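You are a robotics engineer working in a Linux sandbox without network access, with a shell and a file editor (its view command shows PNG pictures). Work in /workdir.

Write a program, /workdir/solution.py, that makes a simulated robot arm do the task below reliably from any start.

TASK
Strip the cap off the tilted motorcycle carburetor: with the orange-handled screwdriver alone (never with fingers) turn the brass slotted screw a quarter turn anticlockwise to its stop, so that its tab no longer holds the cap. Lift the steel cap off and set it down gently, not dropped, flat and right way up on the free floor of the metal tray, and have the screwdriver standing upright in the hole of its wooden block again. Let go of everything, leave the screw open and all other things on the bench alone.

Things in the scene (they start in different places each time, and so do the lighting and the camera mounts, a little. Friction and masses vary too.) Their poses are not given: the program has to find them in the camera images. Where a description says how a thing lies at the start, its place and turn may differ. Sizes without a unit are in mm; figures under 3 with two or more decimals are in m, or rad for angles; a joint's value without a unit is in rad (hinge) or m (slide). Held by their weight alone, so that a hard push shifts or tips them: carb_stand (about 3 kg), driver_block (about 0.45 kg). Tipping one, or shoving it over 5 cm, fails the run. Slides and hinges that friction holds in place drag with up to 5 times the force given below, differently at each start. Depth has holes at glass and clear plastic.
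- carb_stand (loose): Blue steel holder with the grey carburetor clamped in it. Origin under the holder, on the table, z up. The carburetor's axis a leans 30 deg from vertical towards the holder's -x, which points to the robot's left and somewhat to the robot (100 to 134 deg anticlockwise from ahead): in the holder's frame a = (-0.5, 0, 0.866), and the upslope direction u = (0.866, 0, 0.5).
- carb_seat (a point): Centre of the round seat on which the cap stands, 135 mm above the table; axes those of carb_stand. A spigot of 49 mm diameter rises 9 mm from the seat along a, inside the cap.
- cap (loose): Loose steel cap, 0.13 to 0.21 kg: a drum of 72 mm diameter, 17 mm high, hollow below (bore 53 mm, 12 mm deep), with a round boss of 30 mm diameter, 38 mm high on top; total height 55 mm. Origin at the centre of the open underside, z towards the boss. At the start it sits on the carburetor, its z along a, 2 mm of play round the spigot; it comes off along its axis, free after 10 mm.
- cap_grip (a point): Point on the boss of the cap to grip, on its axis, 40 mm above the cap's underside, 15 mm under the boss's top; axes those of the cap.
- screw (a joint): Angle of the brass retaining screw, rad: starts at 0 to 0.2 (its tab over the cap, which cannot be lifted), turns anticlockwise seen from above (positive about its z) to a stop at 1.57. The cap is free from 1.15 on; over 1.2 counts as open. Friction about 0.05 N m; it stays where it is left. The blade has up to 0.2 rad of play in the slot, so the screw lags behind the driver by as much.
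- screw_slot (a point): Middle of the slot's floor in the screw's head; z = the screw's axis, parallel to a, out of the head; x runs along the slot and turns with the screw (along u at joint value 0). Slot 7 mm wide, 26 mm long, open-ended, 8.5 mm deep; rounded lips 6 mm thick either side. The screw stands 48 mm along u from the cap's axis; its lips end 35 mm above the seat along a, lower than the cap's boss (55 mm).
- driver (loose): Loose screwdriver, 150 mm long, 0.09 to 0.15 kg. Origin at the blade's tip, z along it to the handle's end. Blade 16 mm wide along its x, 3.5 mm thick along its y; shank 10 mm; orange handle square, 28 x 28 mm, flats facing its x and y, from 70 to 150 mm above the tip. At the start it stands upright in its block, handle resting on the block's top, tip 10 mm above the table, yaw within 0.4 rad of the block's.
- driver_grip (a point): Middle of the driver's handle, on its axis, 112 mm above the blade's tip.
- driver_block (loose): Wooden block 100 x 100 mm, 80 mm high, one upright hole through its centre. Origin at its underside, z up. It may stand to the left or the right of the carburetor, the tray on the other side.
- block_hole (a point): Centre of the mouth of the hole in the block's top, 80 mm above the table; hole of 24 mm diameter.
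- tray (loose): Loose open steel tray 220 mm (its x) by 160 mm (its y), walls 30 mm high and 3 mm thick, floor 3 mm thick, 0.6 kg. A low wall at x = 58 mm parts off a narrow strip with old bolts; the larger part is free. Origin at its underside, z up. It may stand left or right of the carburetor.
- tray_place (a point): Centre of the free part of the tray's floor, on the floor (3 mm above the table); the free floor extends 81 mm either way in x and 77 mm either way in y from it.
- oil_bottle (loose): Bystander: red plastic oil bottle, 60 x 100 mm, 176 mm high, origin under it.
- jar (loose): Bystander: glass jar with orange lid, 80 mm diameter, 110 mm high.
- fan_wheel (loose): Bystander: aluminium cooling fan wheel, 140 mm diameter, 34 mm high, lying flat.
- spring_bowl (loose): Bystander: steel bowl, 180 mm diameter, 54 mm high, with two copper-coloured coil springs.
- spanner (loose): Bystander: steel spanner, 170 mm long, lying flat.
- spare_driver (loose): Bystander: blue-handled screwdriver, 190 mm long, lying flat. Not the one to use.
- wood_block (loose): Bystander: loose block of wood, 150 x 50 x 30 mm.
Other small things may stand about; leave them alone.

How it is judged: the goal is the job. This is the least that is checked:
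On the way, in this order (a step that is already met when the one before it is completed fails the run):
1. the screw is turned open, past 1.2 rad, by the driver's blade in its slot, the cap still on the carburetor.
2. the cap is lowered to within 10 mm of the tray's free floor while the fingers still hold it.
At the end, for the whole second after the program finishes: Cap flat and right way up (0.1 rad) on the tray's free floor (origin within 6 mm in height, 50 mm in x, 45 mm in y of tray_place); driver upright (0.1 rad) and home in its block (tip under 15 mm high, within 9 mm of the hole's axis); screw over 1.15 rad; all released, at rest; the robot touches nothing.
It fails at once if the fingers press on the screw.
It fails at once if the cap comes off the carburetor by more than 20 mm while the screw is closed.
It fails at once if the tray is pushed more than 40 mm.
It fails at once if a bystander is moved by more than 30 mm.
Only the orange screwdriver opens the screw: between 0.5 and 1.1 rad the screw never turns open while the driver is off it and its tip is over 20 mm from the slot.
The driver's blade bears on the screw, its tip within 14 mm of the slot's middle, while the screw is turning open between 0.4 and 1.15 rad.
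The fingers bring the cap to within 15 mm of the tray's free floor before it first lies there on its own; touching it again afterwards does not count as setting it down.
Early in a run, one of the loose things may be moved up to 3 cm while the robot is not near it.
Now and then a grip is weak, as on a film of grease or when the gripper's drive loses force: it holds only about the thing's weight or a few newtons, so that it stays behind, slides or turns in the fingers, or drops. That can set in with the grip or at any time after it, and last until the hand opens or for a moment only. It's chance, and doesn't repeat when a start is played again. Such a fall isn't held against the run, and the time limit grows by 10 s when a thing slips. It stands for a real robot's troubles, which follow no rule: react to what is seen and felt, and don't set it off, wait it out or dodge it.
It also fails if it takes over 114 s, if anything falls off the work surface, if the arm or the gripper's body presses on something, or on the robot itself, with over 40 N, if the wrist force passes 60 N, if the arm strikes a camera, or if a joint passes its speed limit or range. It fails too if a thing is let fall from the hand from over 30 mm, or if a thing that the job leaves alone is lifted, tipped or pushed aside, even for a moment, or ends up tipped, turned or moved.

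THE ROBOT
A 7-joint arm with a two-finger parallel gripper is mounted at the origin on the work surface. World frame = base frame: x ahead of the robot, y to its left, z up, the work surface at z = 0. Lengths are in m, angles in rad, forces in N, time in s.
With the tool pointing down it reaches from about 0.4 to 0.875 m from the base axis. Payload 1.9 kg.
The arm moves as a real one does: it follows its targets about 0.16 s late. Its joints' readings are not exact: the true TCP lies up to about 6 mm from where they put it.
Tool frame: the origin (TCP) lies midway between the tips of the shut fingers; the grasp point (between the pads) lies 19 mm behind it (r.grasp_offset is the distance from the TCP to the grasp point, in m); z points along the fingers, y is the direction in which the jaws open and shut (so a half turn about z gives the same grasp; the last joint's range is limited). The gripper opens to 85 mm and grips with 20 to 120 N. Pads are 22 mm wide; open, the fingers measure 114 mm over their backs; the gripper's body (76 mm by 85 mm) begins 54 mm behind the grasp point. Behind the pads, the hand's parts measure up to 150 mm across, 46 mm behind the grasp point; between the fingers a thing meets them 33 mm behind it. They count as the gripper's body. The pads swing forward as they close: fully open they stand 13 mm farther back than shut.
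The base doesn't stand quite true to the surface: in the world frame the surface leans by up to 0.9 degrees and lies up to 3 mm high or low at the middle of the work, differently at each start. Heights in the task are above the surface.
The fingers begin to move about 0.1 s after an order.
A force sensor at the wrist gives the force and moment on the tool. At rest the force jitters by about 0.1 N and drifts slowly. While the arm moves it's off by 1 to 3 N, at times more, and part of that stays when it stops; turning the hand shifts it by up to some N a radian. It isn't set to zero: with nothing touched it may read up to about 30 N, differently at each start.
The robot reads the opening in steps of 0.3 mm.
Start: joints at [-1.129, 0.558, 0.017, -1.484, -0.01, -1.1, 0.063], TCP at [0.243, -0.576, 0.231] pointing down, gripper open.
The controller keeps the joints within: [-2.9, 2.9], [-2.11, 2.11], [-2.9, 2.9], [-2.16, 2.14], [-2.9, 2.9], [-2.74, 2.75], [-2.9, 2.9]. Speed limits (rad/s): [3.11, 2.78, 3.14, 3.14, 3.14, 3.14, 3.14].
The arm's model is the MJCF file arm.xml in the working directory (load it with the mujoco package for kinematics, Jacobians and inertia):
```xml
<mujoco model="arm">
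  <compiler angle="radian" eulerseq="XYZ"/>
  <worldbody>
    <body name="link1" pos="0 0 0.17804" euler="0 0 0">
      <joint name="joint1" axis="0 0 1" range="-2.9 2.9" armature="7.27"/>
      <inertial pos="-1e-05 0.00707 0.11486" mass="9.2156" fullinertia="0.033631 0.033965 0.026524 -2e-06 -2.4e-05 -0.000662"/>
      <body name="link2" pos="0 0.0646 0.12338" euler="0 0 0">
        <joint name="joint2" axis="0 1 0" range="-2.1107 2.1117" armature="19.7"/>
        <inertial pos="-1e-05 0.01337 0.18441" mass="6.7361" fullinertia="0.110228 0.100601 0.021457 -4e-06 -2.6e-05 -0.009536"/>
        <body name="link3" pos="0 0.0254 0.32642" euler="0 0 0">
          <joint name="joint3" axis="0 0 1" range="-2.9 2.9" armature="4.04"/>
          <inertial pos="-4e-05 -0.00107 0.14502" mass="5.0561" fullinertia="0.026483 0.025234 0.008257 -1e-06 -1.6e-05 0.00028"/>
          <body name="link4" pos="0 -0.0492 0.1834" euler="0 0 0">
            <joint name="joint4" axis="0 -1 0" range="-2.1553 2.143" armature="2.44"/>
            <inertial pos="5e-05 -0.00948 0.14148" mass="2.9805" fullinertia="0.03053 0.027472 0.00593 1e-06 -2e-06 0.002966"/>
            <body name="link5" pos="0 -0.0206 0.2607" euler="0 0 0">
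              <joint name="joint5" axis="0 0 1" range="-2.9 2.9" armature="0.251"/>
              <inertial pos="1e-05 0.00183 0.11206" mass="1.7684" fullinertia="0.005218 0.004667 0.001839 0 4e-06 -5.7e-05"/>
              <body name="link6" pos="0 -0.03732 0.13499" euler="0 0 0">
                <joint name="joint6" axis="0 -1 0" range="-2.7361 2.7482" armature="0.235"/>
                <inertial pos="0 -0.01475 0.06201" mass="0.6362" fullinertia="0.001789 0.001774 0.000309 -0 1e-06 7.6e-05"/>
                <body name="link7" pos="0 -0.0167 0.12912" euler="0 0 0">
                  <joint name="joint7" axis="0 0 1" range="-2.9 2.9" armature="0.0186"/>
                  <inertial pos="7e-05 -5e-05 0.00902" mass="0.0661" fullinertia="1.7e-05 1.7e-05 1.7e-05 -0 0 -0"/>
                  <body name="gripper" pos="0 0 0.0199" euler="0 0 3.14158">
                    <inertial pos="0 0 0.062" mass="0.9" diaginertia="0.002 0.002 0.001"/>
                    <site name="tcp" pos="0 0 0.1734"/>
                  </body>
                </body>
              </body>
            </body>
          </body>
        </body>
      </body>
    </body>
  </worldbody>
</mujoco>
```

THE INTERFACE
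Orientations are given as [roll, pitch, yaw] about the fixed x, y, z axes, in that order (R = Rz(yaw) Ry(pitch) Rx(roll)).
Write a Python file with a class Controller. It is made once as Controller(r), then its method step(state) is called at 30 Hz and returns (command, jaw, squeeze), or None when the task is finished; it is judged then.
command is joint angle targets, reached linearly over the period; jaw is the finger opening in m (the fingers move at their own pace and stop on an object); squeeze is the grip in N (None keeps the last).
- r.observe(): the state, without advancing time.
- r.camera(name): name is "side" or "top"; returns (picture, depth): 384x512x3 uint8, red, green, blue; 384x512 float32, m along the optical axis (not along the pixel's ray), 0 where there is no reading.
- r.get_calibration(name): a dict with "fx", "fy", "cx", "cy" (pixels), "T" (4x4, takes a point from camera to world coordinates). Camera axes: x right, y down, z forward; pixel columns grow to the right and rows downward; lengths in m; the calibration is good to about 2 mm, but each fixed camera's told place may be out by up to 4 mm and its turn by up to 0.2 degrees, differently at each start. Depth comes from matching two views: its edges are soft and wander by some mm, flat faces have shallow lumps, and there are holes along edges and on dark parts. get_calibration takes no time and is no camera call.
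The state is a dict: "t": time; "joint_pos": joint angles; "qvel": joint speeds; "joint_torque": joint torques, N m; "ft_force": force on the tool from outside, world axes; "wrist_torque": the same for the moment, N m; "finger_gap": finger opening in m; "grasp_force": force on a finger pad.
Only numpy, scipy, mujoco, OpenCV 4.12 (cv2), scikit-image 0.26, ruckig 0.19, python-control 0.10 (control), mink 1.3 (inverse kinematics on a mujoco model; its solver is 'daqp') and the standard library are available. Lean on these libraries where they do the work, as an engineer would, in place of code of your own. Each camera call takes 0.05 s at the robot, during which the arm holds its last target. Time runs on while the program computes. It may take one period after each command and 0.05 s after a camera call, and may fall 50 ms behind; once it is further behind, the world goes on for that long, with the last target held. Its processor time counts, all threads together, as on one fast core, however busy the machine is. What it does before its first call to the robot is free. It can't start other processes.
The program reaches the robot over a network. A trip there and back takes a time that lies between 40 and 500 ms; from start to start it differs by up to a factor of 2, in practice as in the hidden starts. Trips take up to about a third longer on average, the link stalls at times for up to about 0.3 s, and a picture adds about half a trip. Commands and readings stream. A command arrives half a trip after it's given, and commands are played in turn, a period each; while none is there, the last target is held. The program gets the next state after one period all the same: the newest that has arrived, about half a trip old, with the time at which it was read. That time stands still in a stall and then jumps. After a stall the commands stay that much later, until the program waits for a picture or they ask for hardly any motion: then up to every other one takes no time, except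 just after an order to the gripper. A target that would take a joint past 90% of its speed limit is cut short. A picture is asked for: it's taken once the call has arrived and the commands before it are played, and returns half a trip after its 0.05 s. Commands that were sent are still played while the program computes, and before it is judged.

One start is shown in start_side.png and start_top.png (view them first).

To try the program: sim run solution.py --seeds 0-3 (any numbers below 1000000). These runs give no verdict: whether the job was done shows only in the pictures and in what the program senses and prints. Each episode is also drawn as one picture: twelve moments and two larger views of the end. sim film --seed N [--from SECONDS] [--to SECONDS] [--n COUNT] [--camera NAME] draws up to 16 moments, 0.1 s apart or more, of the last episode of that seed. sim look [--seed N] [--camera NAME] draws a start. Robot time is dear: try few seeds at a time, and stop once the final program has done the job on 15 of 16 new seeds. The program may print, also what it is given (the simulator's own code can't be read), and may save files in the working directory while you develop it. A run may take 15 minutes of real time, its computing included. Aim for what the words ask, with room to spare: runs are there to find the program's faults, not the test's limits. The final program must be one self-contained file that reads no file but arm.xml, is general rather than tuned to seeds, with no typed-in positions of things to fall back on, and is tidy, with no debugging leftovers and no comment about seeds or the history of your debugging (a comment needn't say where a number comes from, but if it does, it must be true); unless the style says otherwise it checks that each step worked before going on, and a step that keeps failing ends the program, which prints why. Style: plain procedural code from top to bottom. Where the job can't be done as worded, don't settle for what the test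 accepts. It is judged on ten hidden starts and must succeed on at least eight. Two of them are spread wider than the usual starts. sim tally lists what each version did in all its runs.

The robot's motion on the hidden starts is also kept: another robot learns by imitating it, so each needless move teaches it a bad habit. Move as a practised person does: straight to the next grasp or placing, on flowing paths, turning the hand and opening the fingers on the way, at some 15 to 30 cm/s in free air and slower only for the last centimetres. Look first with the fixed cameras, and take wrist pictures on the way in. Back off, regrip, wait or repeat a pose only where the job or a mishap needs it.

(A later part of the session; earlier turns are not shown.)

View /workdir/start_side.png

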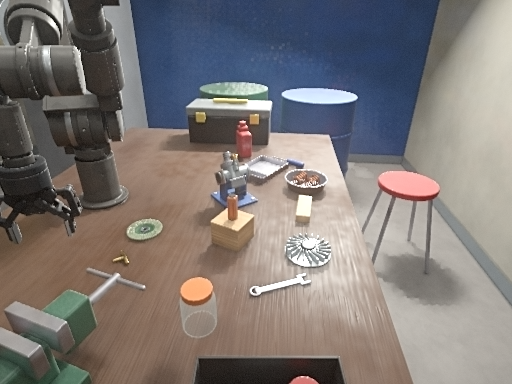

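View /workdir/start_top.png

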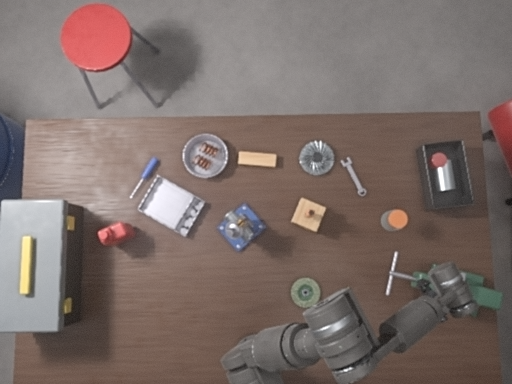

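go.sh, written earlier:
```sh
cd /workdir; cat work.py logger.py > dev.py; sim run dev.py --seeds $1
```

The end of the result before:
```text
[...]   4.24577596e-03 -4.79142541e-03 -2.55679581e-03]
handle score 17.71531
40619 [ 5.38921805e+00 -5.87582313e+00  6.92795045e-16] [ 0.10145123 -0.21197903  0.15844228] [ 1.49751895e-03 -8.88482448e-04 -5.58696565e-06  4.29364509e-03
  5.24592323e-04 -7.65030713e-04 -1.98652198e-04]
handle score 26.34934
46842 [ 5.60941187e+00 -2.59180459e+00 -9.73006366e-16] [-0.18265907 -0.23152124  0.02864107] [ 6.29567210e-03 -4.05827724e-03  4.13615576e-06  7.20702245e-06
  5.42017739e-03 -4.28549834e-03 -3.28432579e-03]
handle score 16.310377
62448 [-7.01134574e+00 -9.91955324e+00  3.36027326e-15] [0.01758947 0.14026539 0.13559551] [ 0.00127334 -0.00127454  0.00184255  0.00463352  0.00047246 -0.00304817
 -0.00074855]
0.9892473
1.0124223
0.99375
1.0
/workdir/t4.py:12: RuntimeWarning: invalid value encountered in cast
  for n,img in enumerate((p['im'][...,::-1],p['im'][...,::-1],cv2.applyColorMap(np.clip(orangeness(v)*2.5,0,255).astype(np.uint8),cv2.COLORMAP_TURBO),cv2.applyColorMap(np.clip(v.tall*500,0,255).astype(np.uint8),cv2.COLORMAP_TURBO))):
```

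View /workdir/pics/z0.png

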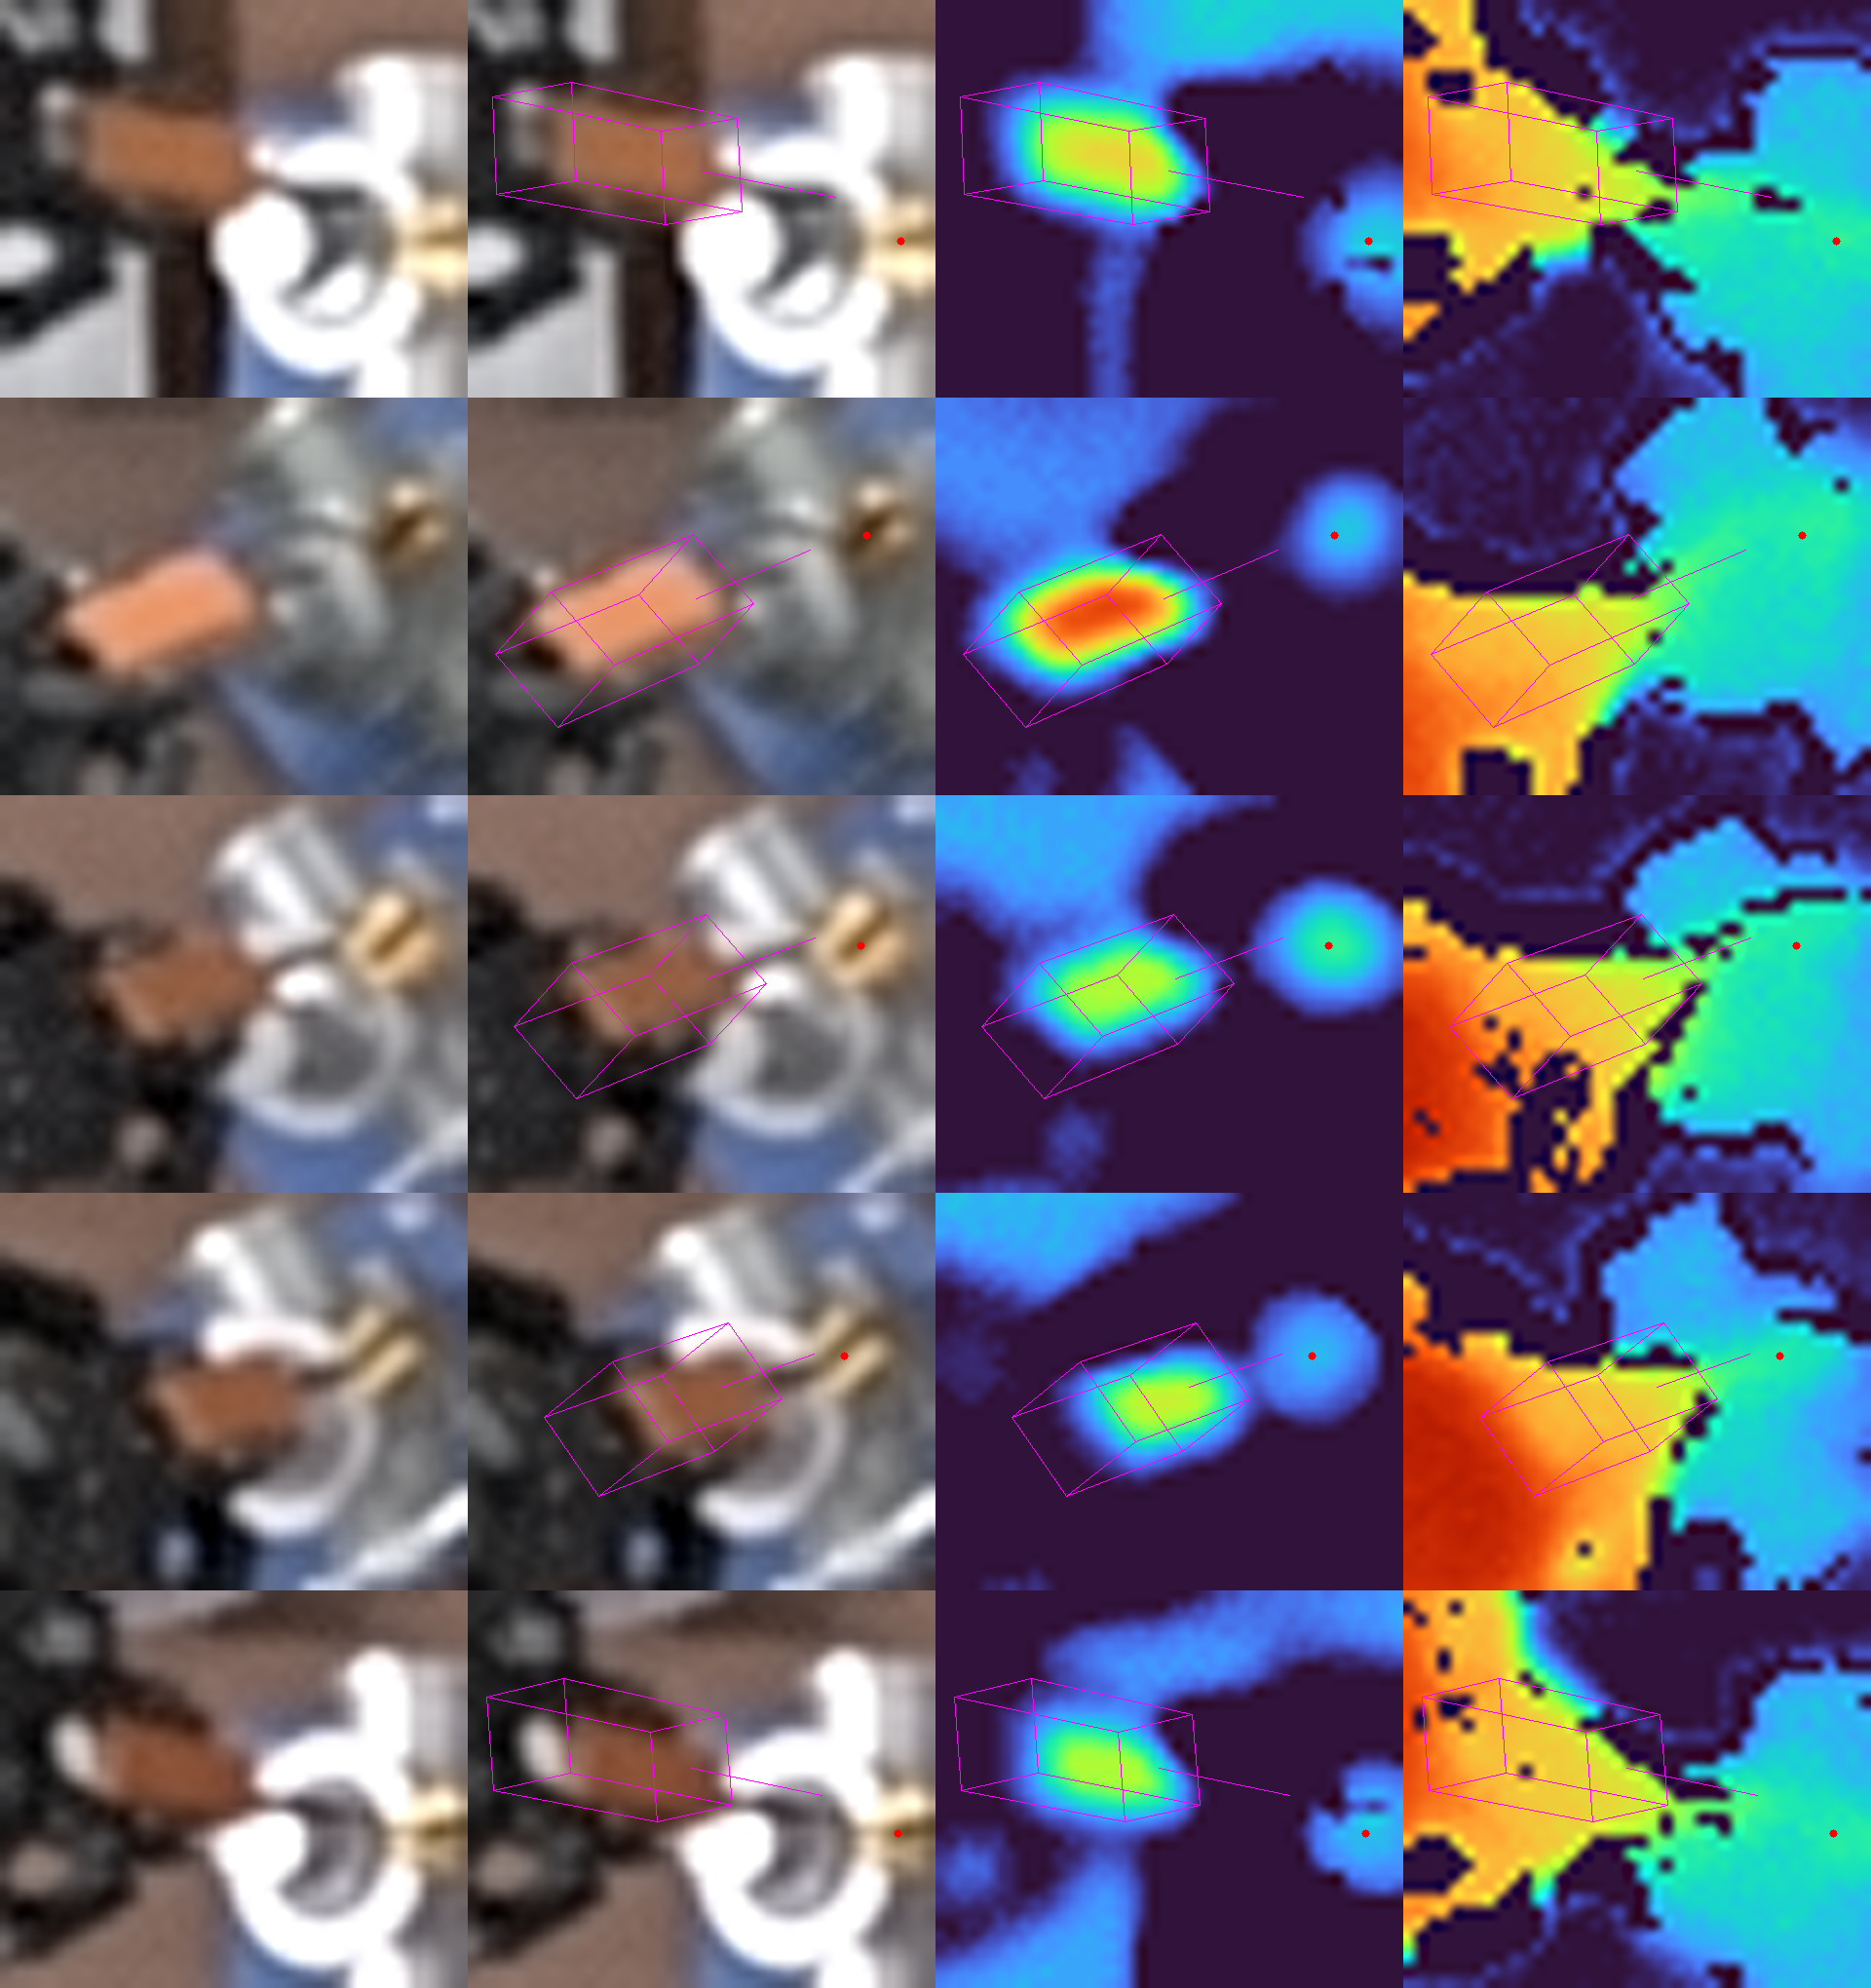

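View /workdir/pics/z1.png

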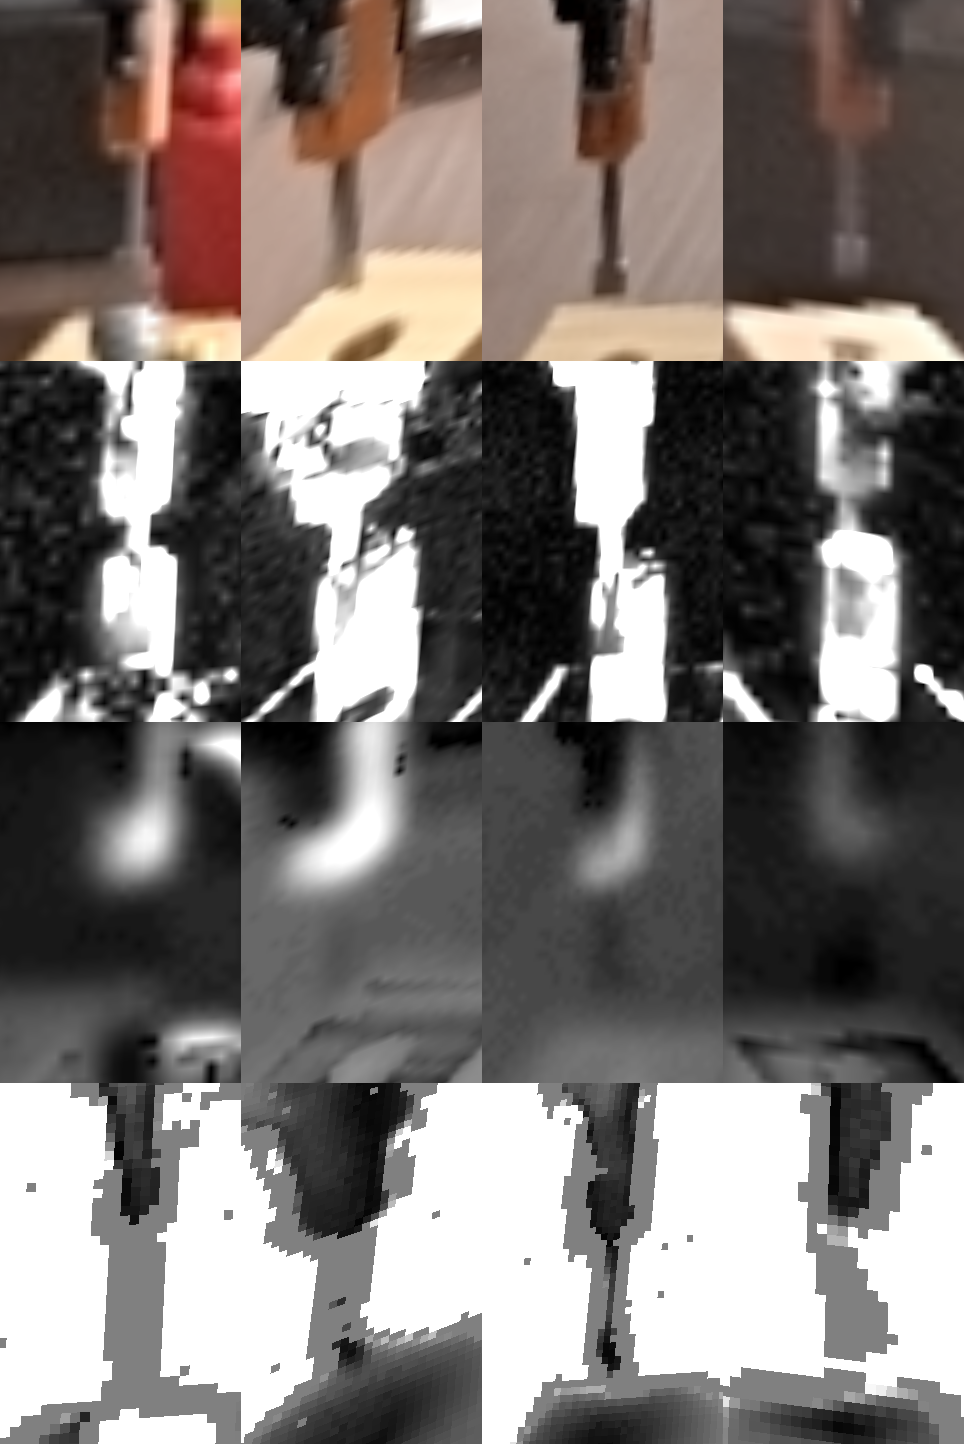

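```bash
cd /workdir; ls; cat > t7.py <<'E'
from off import *
import sys, matplotlib; matplotlib.use('Agg'); import matplotlib.pyplot as plt
names=sys.argv[1:]; f,ax=plt.subplots(4,len(names),figsize=(20,16))
for n,name in enumerate(names):
    L=setup(name); p=L['pics'][2]; side=V(p); pos,rot=tool_pose(p['state']['joint_pos'])
    s=unit(across(pos-side.eye,UP)); l=np.cross(s,UP)
    P=side.points.reshape(-1,3)-pos; P=P[np.linalg.norm(P[:,:2],axis=1)<.1]; P=np.c_[P@l,P@s,P[:,2]]*1e3
    ax[0,n].scatter(P[:,0],P[:,2],c=P[:,1],s=9,cmap='turbo',vmin=-60,vmax=30); ax[0,n].set_ylim(-130,260); ax[0,n].set_title(name); ax[0,n].grid()
    for k,(a,b) in enumerate(((-85,-45),(95,135),(145,190))):
        Q=P[(P[:,2]>a)&(P[:,2]<b)]; ax[k+1,n].scatter(Q[:,0],Q[:,1],c=Q[:,2],s=9); ax[k+1,n].axis([-70,70,-70,70]); ax[k+1,n].grid()
plt.tight_layout(); plt.savefig('pics/p1.png',dpi=85)
E
python t7.py 47743 22257 40619 46842 62448
cat > t8.py <<'E'
from off import *
truth={'47743':(-1.,-8.5),'22257':(-3.,-4.2),'40619':(5.,-5.2),'46842':(np.nan,1.9),'62448':(np.nan,-1)}
for name,tr in truth.items():
    L=setup(name); p=[p for p in L['pics'][2:] if p['rot'][2,2]>-.95 and p['name']=='top'][0]
    top=V(p); pos,rot=tool_pose(p['state']['joint_pos']); tip=pos+rot[:,2]*.1033
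    axis=-rot[:,2]; sight=unit(top.eye-tip); sw=unit(np.cross(axis,sight)); fa=np.cross(sw,axis)
    out=[]
    for lvl in (.5,.65,.8):
        mid=tip+axis*.110+rot[:,0]*np.sign(rot[:,0]@sight)*.014
        st=np.arange(-.05,.0501,.001); sh=st[:,None,None]*sw+st[None,:,None]*fa
        o=sample(top,orangeness(top),mid+sh); w=np.clip(o-lvl*o.max(),0,None)[...,None]
        c=(sh*w).sum((0,1))/w.sum(); out+=[np.round(c@rot[:,:2]*1e3-tr,1)]
    print(name,*out,round(o.max()),np.round(sight@rot,2))
E
python t8.py | grep -v score
```

View /workdir/pics/p1.png

```text
arm.xml
common.py
data
dev.py
exp1.py
go.sh
grab.py
logger.py
mot.py
off.py
per.py
pics
pics.py
plot.py
plot2.py
rd.py
start_side.png
start_top.png
t1.py
t2.py
t3.py
t4.py
t5.py
t6.py
view.py
work.py
47743 [-9.3 -0.8] [-8.6 -0.7] [-7.6 -0.5] 63 [ 0.55  0.16 -0.82]
22257 [-9.5 -2.2] [-9.1 -2.1] [-8.6 -2.1] 84 [ 0.49  0.19 -0.85]
40619 [-7.8 -2.7] [-7.6 -2.6] [-7.3 -2.5] 53 [ 0.46  0.18 -0.87]
46842 [nan 0.1] [nan 0.1] [nan 0.1] 56 [ 0.41  0.12 -0.91]
62448 [ nan -2.2] [ nan -2.2] [ nan -2.2] 52 [ 0.54  0.19 -0.82]
```

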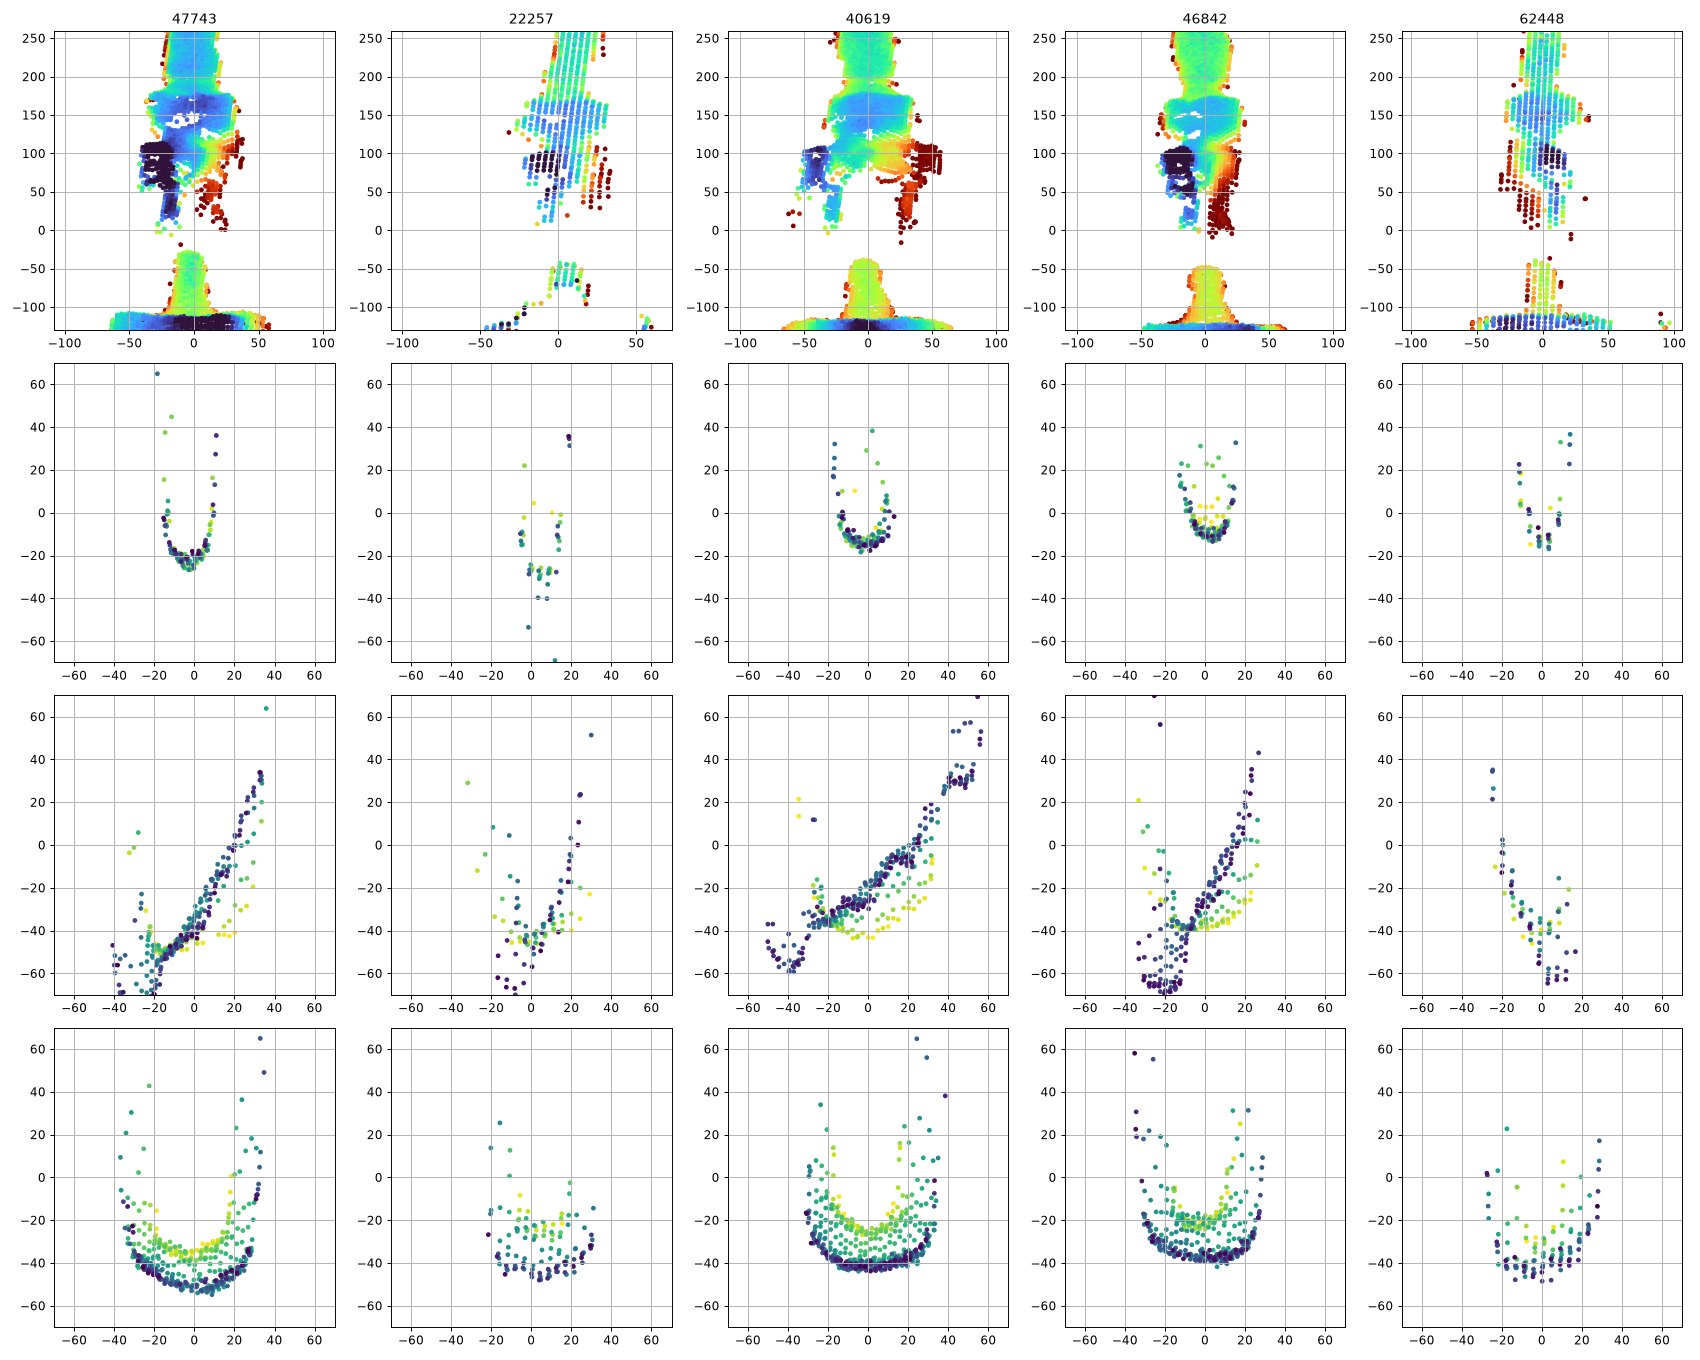

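```bash
cd /workdir; python - <<'E'
s=open('work.py').read()
def between(a,b,new):
    global s
    i=s.index(a); j=s.index(b,i); s=s[:i]+new+s[j:]
def rep(a,b):
    global s
    assert a in s,a
    s=s.replace(a,b)
between("HANDLE_END_BIAS =","\n","HAND_BAND, HAND_RADIUS = (0.138, 0.168), 0.0375  # the gripper's round base, behind the TCP\nBLOB_ALONG, BLOB_ASIDE = 0.124, 0.0015  # where on the handle's upper face its blurred colour centres")
rep("SCREW_START, SCREW_STOP, BLADE_PLAY = 0.1, 1.57, 0.2","SLOT_DEPTH, SLOT_PLAY, LIP_TOP = 0.0085, 0.00175, 0.0065\nSCREW_START, SCREW_STOP, SCREW_LAG = 0.1, 1.57, 0.3")
between("def standing_handle","def driver_in_hand",'''def upright_axis(side, mask, radius):
    """The xy of an upright round thing, from the points on its near side; None if there are too few."""
    if mask.sum() < 8:
        return None
    points = side.points[mask][:, :2]
    sight = unit(points.mean(0) - side.eye[:2])
    sideways = np.array([-sight[1], sight[0]])
    depth = points @ sight
    front = np.percentile(depth, 30)
    return sight * (front + radius) + sideways * (points[depth < front + 0.025] @ sideways).mean()


def standing_handle(side, xy):
    """Where the side camera sees a handle standing near xy, or None."""
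    near = np.linalg.norm(side.points[..., :2] - xy, axis=-1) < 0.07
    return upright_axis(side, near & (abs(side.tall - 0.127) < 0.022) & (orangeness(side) > 10), HANDLE_WIDTH / 2)


def hand_seen(side, tcp):
    """Where the side camera sees the upright hand that the arm puts at `tcp`, or None."""
    local = side.points - tcp
    band = (np.linalg.norm(local[..., :2], axis=-1) < 0.08) & (local[..., 2] > HAND_BAND[0]) & (local[..., 2] < HAND_BAND[1])
    base = upright_axis(side, band, HAND_RADIUS)
    return None if base is None else base - np.mean(HAND_BAND) * scene.up[:2]


def handle_shift(top, tip, rot):
    """How far, square to the driver, the top camera sees its handle from where the arm puts it, or None."""
    towards = np.sign((top.eye - tip) @ rot)
    middle = tip + rot @ [towards[0] * HANDLE_WIDTH / 2, towards[1] * BLOB_ASIDE, -BLOB_ALONG]
    steps = np.arange(-0.045, 0.0451, 0.001)
    shifts = steps[:, None, None] * rot[:, 0] + steps[None, :, None] * rot[:, 1]
    orange = sample(top, orangeness(top), middle + shifts)
    distance = np.linalg.norm(shifts, axis=-1)
    peak = np.unravel_index((orange * (distance < 0.022)).argmax(), orange.shape)
    blobs = label(orange > 0.7 * orange[peak])[0]
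    weight = ((orange - 0.7 * orange[peak]) * (blobs == blobs[peak]))[..., None]
    shift = (shifts * weight).sum((0, 1)) / weight.sum()
    print('blob', round(orange[peak]), (blobs == blobs[peak]).sum())  #DBG
    return shift if orange[peak] > 28 and np.linalg.norm(shift) < 0.02 else None


''')
rep("import map_coordinates","import label, map_coordinates")
between("def home_point","    # The pads close while",'''def pick_driver():
    bot.tool = np.array([0.0, 0.0, DRIVER_GRIP - bot.r.grasp_offset])
    up, home = scene.up, on_table(scene.block[:2], TIP_AT_HOME)
    rot = nearest_grasp(home, up, heading(scene.block[2] + scene.driver_turned))
    bot.jaw, bot.squeeze = 0.07, LIGHT
    rise = [(bot.pos - 0.075 * bot.rot[:, 2] + bot.rot @ bot.tool, bot.rot, 0.2)] if scene.pick else []
    yield from move(*rise, (home + 0.085 * up, rot, FAST))
    yield from wait(0.15)
    side = look("side")
    tcp = tool_pose(bot.r.observe()["joint_pos"])[0]
    handle, hand = standing_handle(side, scene.block[:2]), hand_seen(side, tcp)
    if handle is None:
        raise Stop("the driver is not standing in its block")
    moved = handle - scene.handle_seen
    print('handle moved', np.round(moved * 1000, 1), 'hand', np.round((hand - tcp[:2]) * 1000, 1))  #DBG
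    if np.linalg.norm(moved) > 0.009:
        scene.block[:2] += moved
        scene.handle_seen, scene.block_sure = handle, False
    # Seeing hand and handle in one picture leaves out the errors of both camera and arm.
    scene.side_offset = scene.handle_seen - scene.block[:2] if hand is None else hand - tcp[:2]
    home = on_table(handle - scene.side_offset - 0.127 * up[:2], TIP_AT_HOME)
    print('c1', np.round((scene.block[:2] - home[:2]) * 1000, 1))  #DBG
''')
rep("scene.pick = SimpleNamespace(pos=bot.pos, rot=rot, block=scene.block.copy(), offset=scene.offset)","scene.pick = SimpleNamespace(home=home, rot=rot, block=scene.block[:2].copy())")
rep("    if shift is None or np.linalg.norm(shift) > 0.022:","    if shift is None:")
between("    # The shift is the camera's offset","def open_screw",'''    scene.offset = shift


def lower_blade(goal, rot, depth):
    """From over the lips, creep down on `goal` to `depth` below it; gives the point of contact, or None."""
    axis = -rot[:, 2]
    short = 0.015 - (aimed() - goal) @ axis
    if short > 0:
        yield from move((aimed() + short * axis, rot, 0.03))
    yield from move((goal + 0.017 * axis, rot, NEAR), (goal + 0.013 * axis, rot, 0.03))
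    tare()
    contact = yield from press(-axis, 0.013 + depth, yielding=True)
    print('contact', None if contact is None else np.round((contact - goal) @ rot * 1000, 1), np.round(side_force() @ rot, 1))  #DBG
    if empty():
        raise Mishap("the driver has left the hand")
    return contact


def insert_blade():
    """Seat the blade on the slot's floor, feeling for the slot if it meets a lip. Gives the point of contact."""
    slot, axis, along = slot_pose()
    slot = slot - scene.offset
    rot = hand_rot(axis, along * np.sign(along @ bot.rot[:, 0]))
    crosswise = rot[:, 1]
    contact = yield from lower_blade(slot, rot, 0.008)
    height = 0.0 if contact is None else (contact - slot) @ axis
    pushed = (aimed() - slot + side_force() / 2500) @ crosswise
    on_lip = height > scene.lips_above
    if contact is not None and not on_lip and abs(pushed) < 0.0015:
        scene.lips_above = height - 0.002  # should the turn fail, this was a lip after all
        return contact
    # It is as deep beside a lip as in the slot, but only the slot has a second wall.
    way = crosswise * np.copysign(1, pushed)
    goal = slot + way * (LIP_TOP if on_lip else abs(pushed) + SLOT_PLAY)
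    floor = height - SLOT_DEPTH * on_lip
    second = yield from lower_blade(goal, rot, -floor - 0.003)
    if second is None:
        wall = yield from press(way, 0.007, limit=2.5)
        print('wall', None if wall is None else np.round((wall - slot) @ rot * 1000, 1))  #DBG
        if wall is not None:
            yield from move((aimed() - way * (SLOT_PLAY + 0.001), rot, 0.02))
            contact = yield from press(-axis, 0.008, yielding=True)
        else:
            contact = yield from lower_blade(goal - 2 * LIP_TOP * way, rot, 0.004 - floor)
    elif (second - slot) @ axis > height + 0.004:
        floor, contact = height, (yield from lower_blade(slot, rot, 0.008))
    elif on_lip:
        scene.driver_turned = np.pi / 2 - scene.driver_turned
        raise Mishap("the blade lies across the slot")
    if contact is None or (contact - slot) @ axis > floor + 0.004:
        raise Mishap("the blade does not find the slot")
    return contact


def turn_screw(contact):
    """Turn until the stop is felt, letting the slot guide the blade."""
    axis, start = -bot.rot[:, 2], bot.rot
    expected = SCREW_STOP + SCREW_LAG - scene.screw
    angle, turned, rate, torques = 0.0, 0.0, 0.0, [0.0] * 20
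    command(aimed() + 0.001 * axis, start)
    while angle < expected + 0.35 and twisting() < 0.8:
        if turned > expected - 0.2 and twisting() - np.median(torques[-20:-5]) > 0.08:
            break
        if bot.fresh:
            ease = np.clip(2.0 - np.linalg.norm(side_force()) / 6, 0.3, 1)
            rate = min(rate + 1.0 * DT, np.clip(2.0 * (expected - angle), 0.18, 0.6 * ease))
            angle += rate * DT
            command(aimed() + give_way(1.5), turn(axis, rate * DT) @ bot.rot)
            torques.append(twisting())
        yield
        turned = Rotation.from_matrix(tool_pose(bot.state["joint_pos"])[1] @ start.T).as_rotvec() @ axis
    loaded, centre = twisting(), reached()
    # Ease the blade off the slot's walls; the torque falls only if it was still driving the screw.
    yield from move((aimed(), turn(axis, turned - 0.16) @ start, NEAR))
    for _ in range(20):
        if loaded - twisting() > 0.04:
            break
        yield
    print('turn', round(angle, 2), round(turned, 2), 'drag', round(np.median(torques), 2), round(loaded, 2), round(twisting(), 2))  #DBG
    if loaded - twisting() <= 0.04 or turned < expected - 0.25 or not holds(HANDLE_WIDTH):
        raise Mishap("the screw did not follow the blade to its stop")
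    # The slot has now held the blade in two directions, which places the screw in the arm's own terms.
    scene.touched = SimpleNamespace(offset=slot_pose()[0] - contact, centre=centre)
    scene.screw = SCREW_STOP


def enter_hole():
    """Carry the driver over the block and start the blade in the hole. Gives the pose at home."""
    up, rot, axis = scene.up, scene.pick.rot, -bot.rot[:, 2]
    hover = scene.pick.home + (0.18 if bot.slipped else 0.095) * up
    legs = []
    if np.linalg.norm(aimed() - slot_pose()[0]) < 0.05:
        clear = aimed() + 0.05 * axis
        legs = [(aimed() + 0.012 * axis, bot.rot, 0.03), (clear, bot.rot, 0.15),
                (hover + up * ((clear - hover) @ up - 0.03), rot, FAST)]
    known = bot.slipped
    if not (yield from move(*legs, (hover, rot, FAST), unless=lambda: empty() or bot.slipped != known)):
        return None if empty() else (yield from enter_hole())
    yield from settle()
    follow_things(look("top"))
    home = scene.pick.home + scene.block_sure * np.r_[scene.block[:2] - scene.pick.block, 0.0]
    mouth = home + (BLOCK.height - TIP_AT_HOME) * up
    x, y = rot[:, 0], rot[:, 1]
    for tried, step in enumerate((0 * x, 0 * x, 0.006 * x, -0.006 * x, 0.008 * y, -0.008 * y, 0.012 * x, -0.012 * x)):
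        if tried == 0 and bot.slipped:
            continue
        if tried == 1:
            # The driver may have shifted in the fingers: hold it up to the side camera.
            bot.slipped, bot.squeeze = True, LIGHT
            yield from move((home + 0.18 * up, rot, 0.2))
            yield from settle()
            seen = None if empty() else driver_in_hand(look("side"), aimed() + np.r_[scene.side_offset, 0.0], rot)
            if seen is not None:
                bot.tool, rot = bot.tool + seen[0], turn(y, -seen[1]) @ rot
        doubt = 0.014 if bot.slipped else 0.004
        yield from move((mouth + step + (doubt + 0.006) * up, rot, NEAR), (mouth + step + doubt * up, rot, 0.03))
        tare()
        contact = yield from press(-up, 2 * doubt + 0.002, yielding=True)
        print('hole', None if contact is None else np.round((contact - mouth) * 1000, 1), np.round(side_force(), 1))  #DBG
        if empty():
            return None
        if contact is None:
            return home + across(aimed() - home, up), rot
        yield from move((aimed() + 0.008 * up, rot, 0.03))
    raise Stop("the blade does not find the hole in the block")


def return_driver():
    """Put the driver back in its block, however it now sits in the hand."""
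    up, pose = scene.up, (scene.pick.home, scene.pick.rot)
    if empty():
        pose = None
    elif np.linalg.norm(across(aimed() - pose[0], up)) > 0.01 or (aimed() - pose[0]) @ up > 0.06:
        pose = yield from enter_hole()
    if pose is not None:
        home, rot = pose
        doubt = 0.02 if bot.slipped else 0.005
        if (aimed() - home) @ up > doubt:
            yield from move((home + doubt * up, rot, 0.04 if bot.slipped else NEAR), unless=empty)
        contact = None if empty() or weak() else (yield from press(-up, doubt + 0.012))
        print('home', None if contact is None else np.round((contact - home) * 1000, 1))  #DBG
    yield from release(0.06)
    if bot.slipped or pose is None or contact is None:
        yield from move((aimed() - 0.075 * bot.rot[:, 2], bot.rot, 0.2))
        yield from settle()
        if standing_handle(look("side"), scene.block[:2]) is None:
            raise Stop("the driver has fallen")


''')
between("            yield from insert_blade()\n","        if scene.screw == SCREW_STOP",'''            contact = yield from insert_blade()
            yield from turn_screw(contact)
        except Mishap as mishap:
            print(mishap)
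        yield from return_driver()
''')
rep("    scene.offset, scene.screw = np.zeros(3), SCREW_START\n","    scene.screw, scene.lips_above, scene.driver_turned = SCREW_START, 0.006, 0.0\n    scene.pick, scene.block_sure = None, True\n")
rep("    scene.offset = slot_pose()[0] - scene.screw_touched\n","    upslope = carb_frame()[2]\n    scene.offset = across(scene.touched.offset, upslope) + upslope * ((slot_pose()[0] - scene.touched.centre) @ upslope)\n")
rep("""    tare()
    contact = yield from press(-up, 0.055 if bot.slipped else 0.022, limit=3.0)""","""    tare()
    if bot.slipped:  # pressed down in a light grip, a cap that has swivelled rights itself
        bot.squeeze = LIGHT
    contact = yield from press(-up, 0.06 if bot.slipped else 0.022, limit=9.0 if bot.slipped and not weak() else 3.0)""")
open('work.py','w').write(s)
E
sh go.sh 2-5
```

```text
seed 2: ran (46.98 s, 0.36 s of it while the program computed)
  peaks (forces smoothed over 0.04 s; joint_speed as a share of its limit): {'wrist_N': 54.46, 'joint_speed': 0.41}
  printed:
    log data/run_40619.pk
    [ 0.606  0.075 -0.923] [ 0.469 -0.283 -0.525] [0.405 0.196 1.238]
    handle moved [ 0.3 -1.3] hand [3. 0.]
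    c1 [6.2 2.2]
    gap 0.027248
    blob 56 717
    stand [-0.3 -0.   8. ]
    block [-4.4  0.5 -5.2]
    tray [-0.6 -0.6  8.7]
    shift [ 7.4 -6.3 -0. ]
    contact [-0.3 -0.4 -2.6] [ 0.1  0.8 -0. ]
    turn 2.04 1.95 drag 0.15 0.29 0.1
    stand [-1.7  0.8 76.3]
    block None
    tray [ 0.   0.  -0.6]
    hole None [-0.  0.  0.]
    home [-0.3 -0.5  0.3]
    offset change [ 2.3 -3.6 -0.6]
    gap 0.028296
    cap force [-1.9  3.2 -9.3]
    tray [ 0.4 -0.8  0.2] 0.028296
seed 3: ran (61.17 s, 0.58 s of it while the program computed)
  peaks (forces smoothed over 0.04 s; joint_speed as a share of its limit): {'wrist_N': 41.73, 'joint_speed': 0.78}
  printed:
    log data/run_46842.pk
    [ 0.6   -0.112 -1.032] [ 0.407 -0.213 -0.02 ] [ 0.468  0.369 -1.015]
    handle moved [ 0.9 -0.4] hand [-1.6  2.1]
    c1 [-2.4 -2.2]
    gap 0.027248
    blob 56 546
    stand [ 0.   0.7 -7.3]
    block [ 0.1 -0.2  1.5]
    tray [-0.1  0.  -0.1]
    shift [6.3 2.5 0. ]
    contact [ 0.2 -0.9 -2.2] [ 0.3  0.2 -0. ]
    turn 2.12 2.04 drag 0.11 0.18 0.13
    stand [-1.1 -0.2 -1. ]
    block None
    tray [ 0.1 -0.   2.8]
    hole [ 0.2  0.  -2.2] [-0.3  0.6 -0. ]
    in hand 1.21 [21.   0.   5.1] 9.0
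    hole None [-0.5  0.   0.1]
    home None
    offset change [-0.6 -0.7 -2.4]
    gap 0.028558000000000004
    cap force [ -3.7 -10.6 -30.4]
    tray [ 0.1  0.  -0.3] 0.028296
seed 4: ran (50.31 s, 0.38 s of it while the program computed)
  peaks (forces smoothed over 0.04 s; joint_speed as a share of its limit): {'wrist_N': 36.4, 'joint_speed': 0.45}
  printed:
    log data/run_62448.pk
    [ 0.602  0.064 -1.548] [0.456 0.412 0.503] [ 0.469 -0.232 -2.883]
    handle moved [2.3 3.1] hand [ 0.2 -7.1]
    c1 [ -3. -11.]
    gap 0.027248
    blob 50 572
    stand [-0.2 -0.4 -5.7]
    block None
    tray [ 0.2  0.  -1.6]
    shift [-4.7 -1.9  0. ]
    contact [ 0.1 -0.2 -1.4] [-0.3 -0.3 -0. ]
    turn 1.85 1.79 drag 0.2 0.43 0.2
    stand [ -7.3 -10.2  47.8]
    block [ -3.8  -1.4 -10.5]
    tray [0.4 0.2 2.5]
    hole None [-0. -0.  0.]
    home [-0.3  0.3  0.2]
    offset change [  0.6 -10.7   4.6]
    gap 0.028558000000000004
    cap force [ 1.6  4.1 -2.9]
    the cap does not come off
    gap 0.028558000000000004
    cap force [ -6.    1.3 -38.1]
    tray [ 0.3  0.4 -2.7] 0.028558000000000004
seed 5: ran (106.73 s, 0.82 s of it while the program computed)
  peaks (forces smoothed over 0.04 s; joint_speed as a share of its limit): {'wrist_N': 37.95, 'joint_speed': 0.42}
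  printed:
    log data/run_86924.pk
    [ 0.62   0.115 -1.024] [ 0.503 -0.276 -0.429] [ 0.367  0.423 -2.154]
    handle moved [-0.2 -0.9] hand [-2.6 -5.7]
    c1 [-3.5  2.5]
    gap 0.027248
    WEAK 8.7583 31.453333497047424
    the grip on the driver gave way
    stand [ 0.1 -0.   3.3]
    block None
    tray [-0.2 -0.1  2.4]
    in hand 1.08 [-2.  0.  0.] 0.0
    hole [ 0.1  0.1 -0.6] [-0.4  0.3  0. ]
    hole [ 5.2 -3.2 -0.3] [-0.4  0.5  0. ]
    hole None [0. 0. 0.]
    home [-0.2 -0.3  0.1]
    handle moved [-3.4 -2. ] hand [ 0.4 -6.1]
    c1 [2.7 3.3]
    gap 0.027248
    blob 66 746
    stand [-0.1 -0.4  8.7]
    block [-9.1  0.6 -0.6]
    tray [-0.4 -0.1 -8. ]
    shift [ 4.2 -2.  -0. ]
    contact [-0.4 -0.4 -0.4] [-0.1 -0.1 -0. ]
    turn 1.96 1.87 drag -0.14 -0.36 -0.5
    stand [ 0.2 -2.6 19.8]
    block None
    tray [-0.4 -0.1 -2. ]
    hole [ 0.5  0.2 -0.6] [-0.4  0.5  0. ]
    in hand 1.2 [-5.7  0.  -0.1] -3.0
    hole [ 0.5  0.5 -0.8] [-1.2 -0.1 -0.1]
    hole [ 5.6 -2.6 -0.3] [-0.3  0.5 -0. ]
    hole None [0.  0.1 0. ]
    home [-0.1 -0.1  1. ]
    offset change [-0.  -0.6 -0.1]
    gap 0.028296
    cap force [ -2.9  -5.7 -16. ]
    tray [-0.4  0.3  1.3] 0.028296
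seed 2 drawn, picture: /workdir/pics/film_29_2.png
seed 3 drawn, picture: /workdir/pics/film_29_3.png
seed 4 drawn, picture: /workdir/pics/film_29_4.png
seed 5 drawn, picture: /workdir/pics/film_29_5.png
4 run
```

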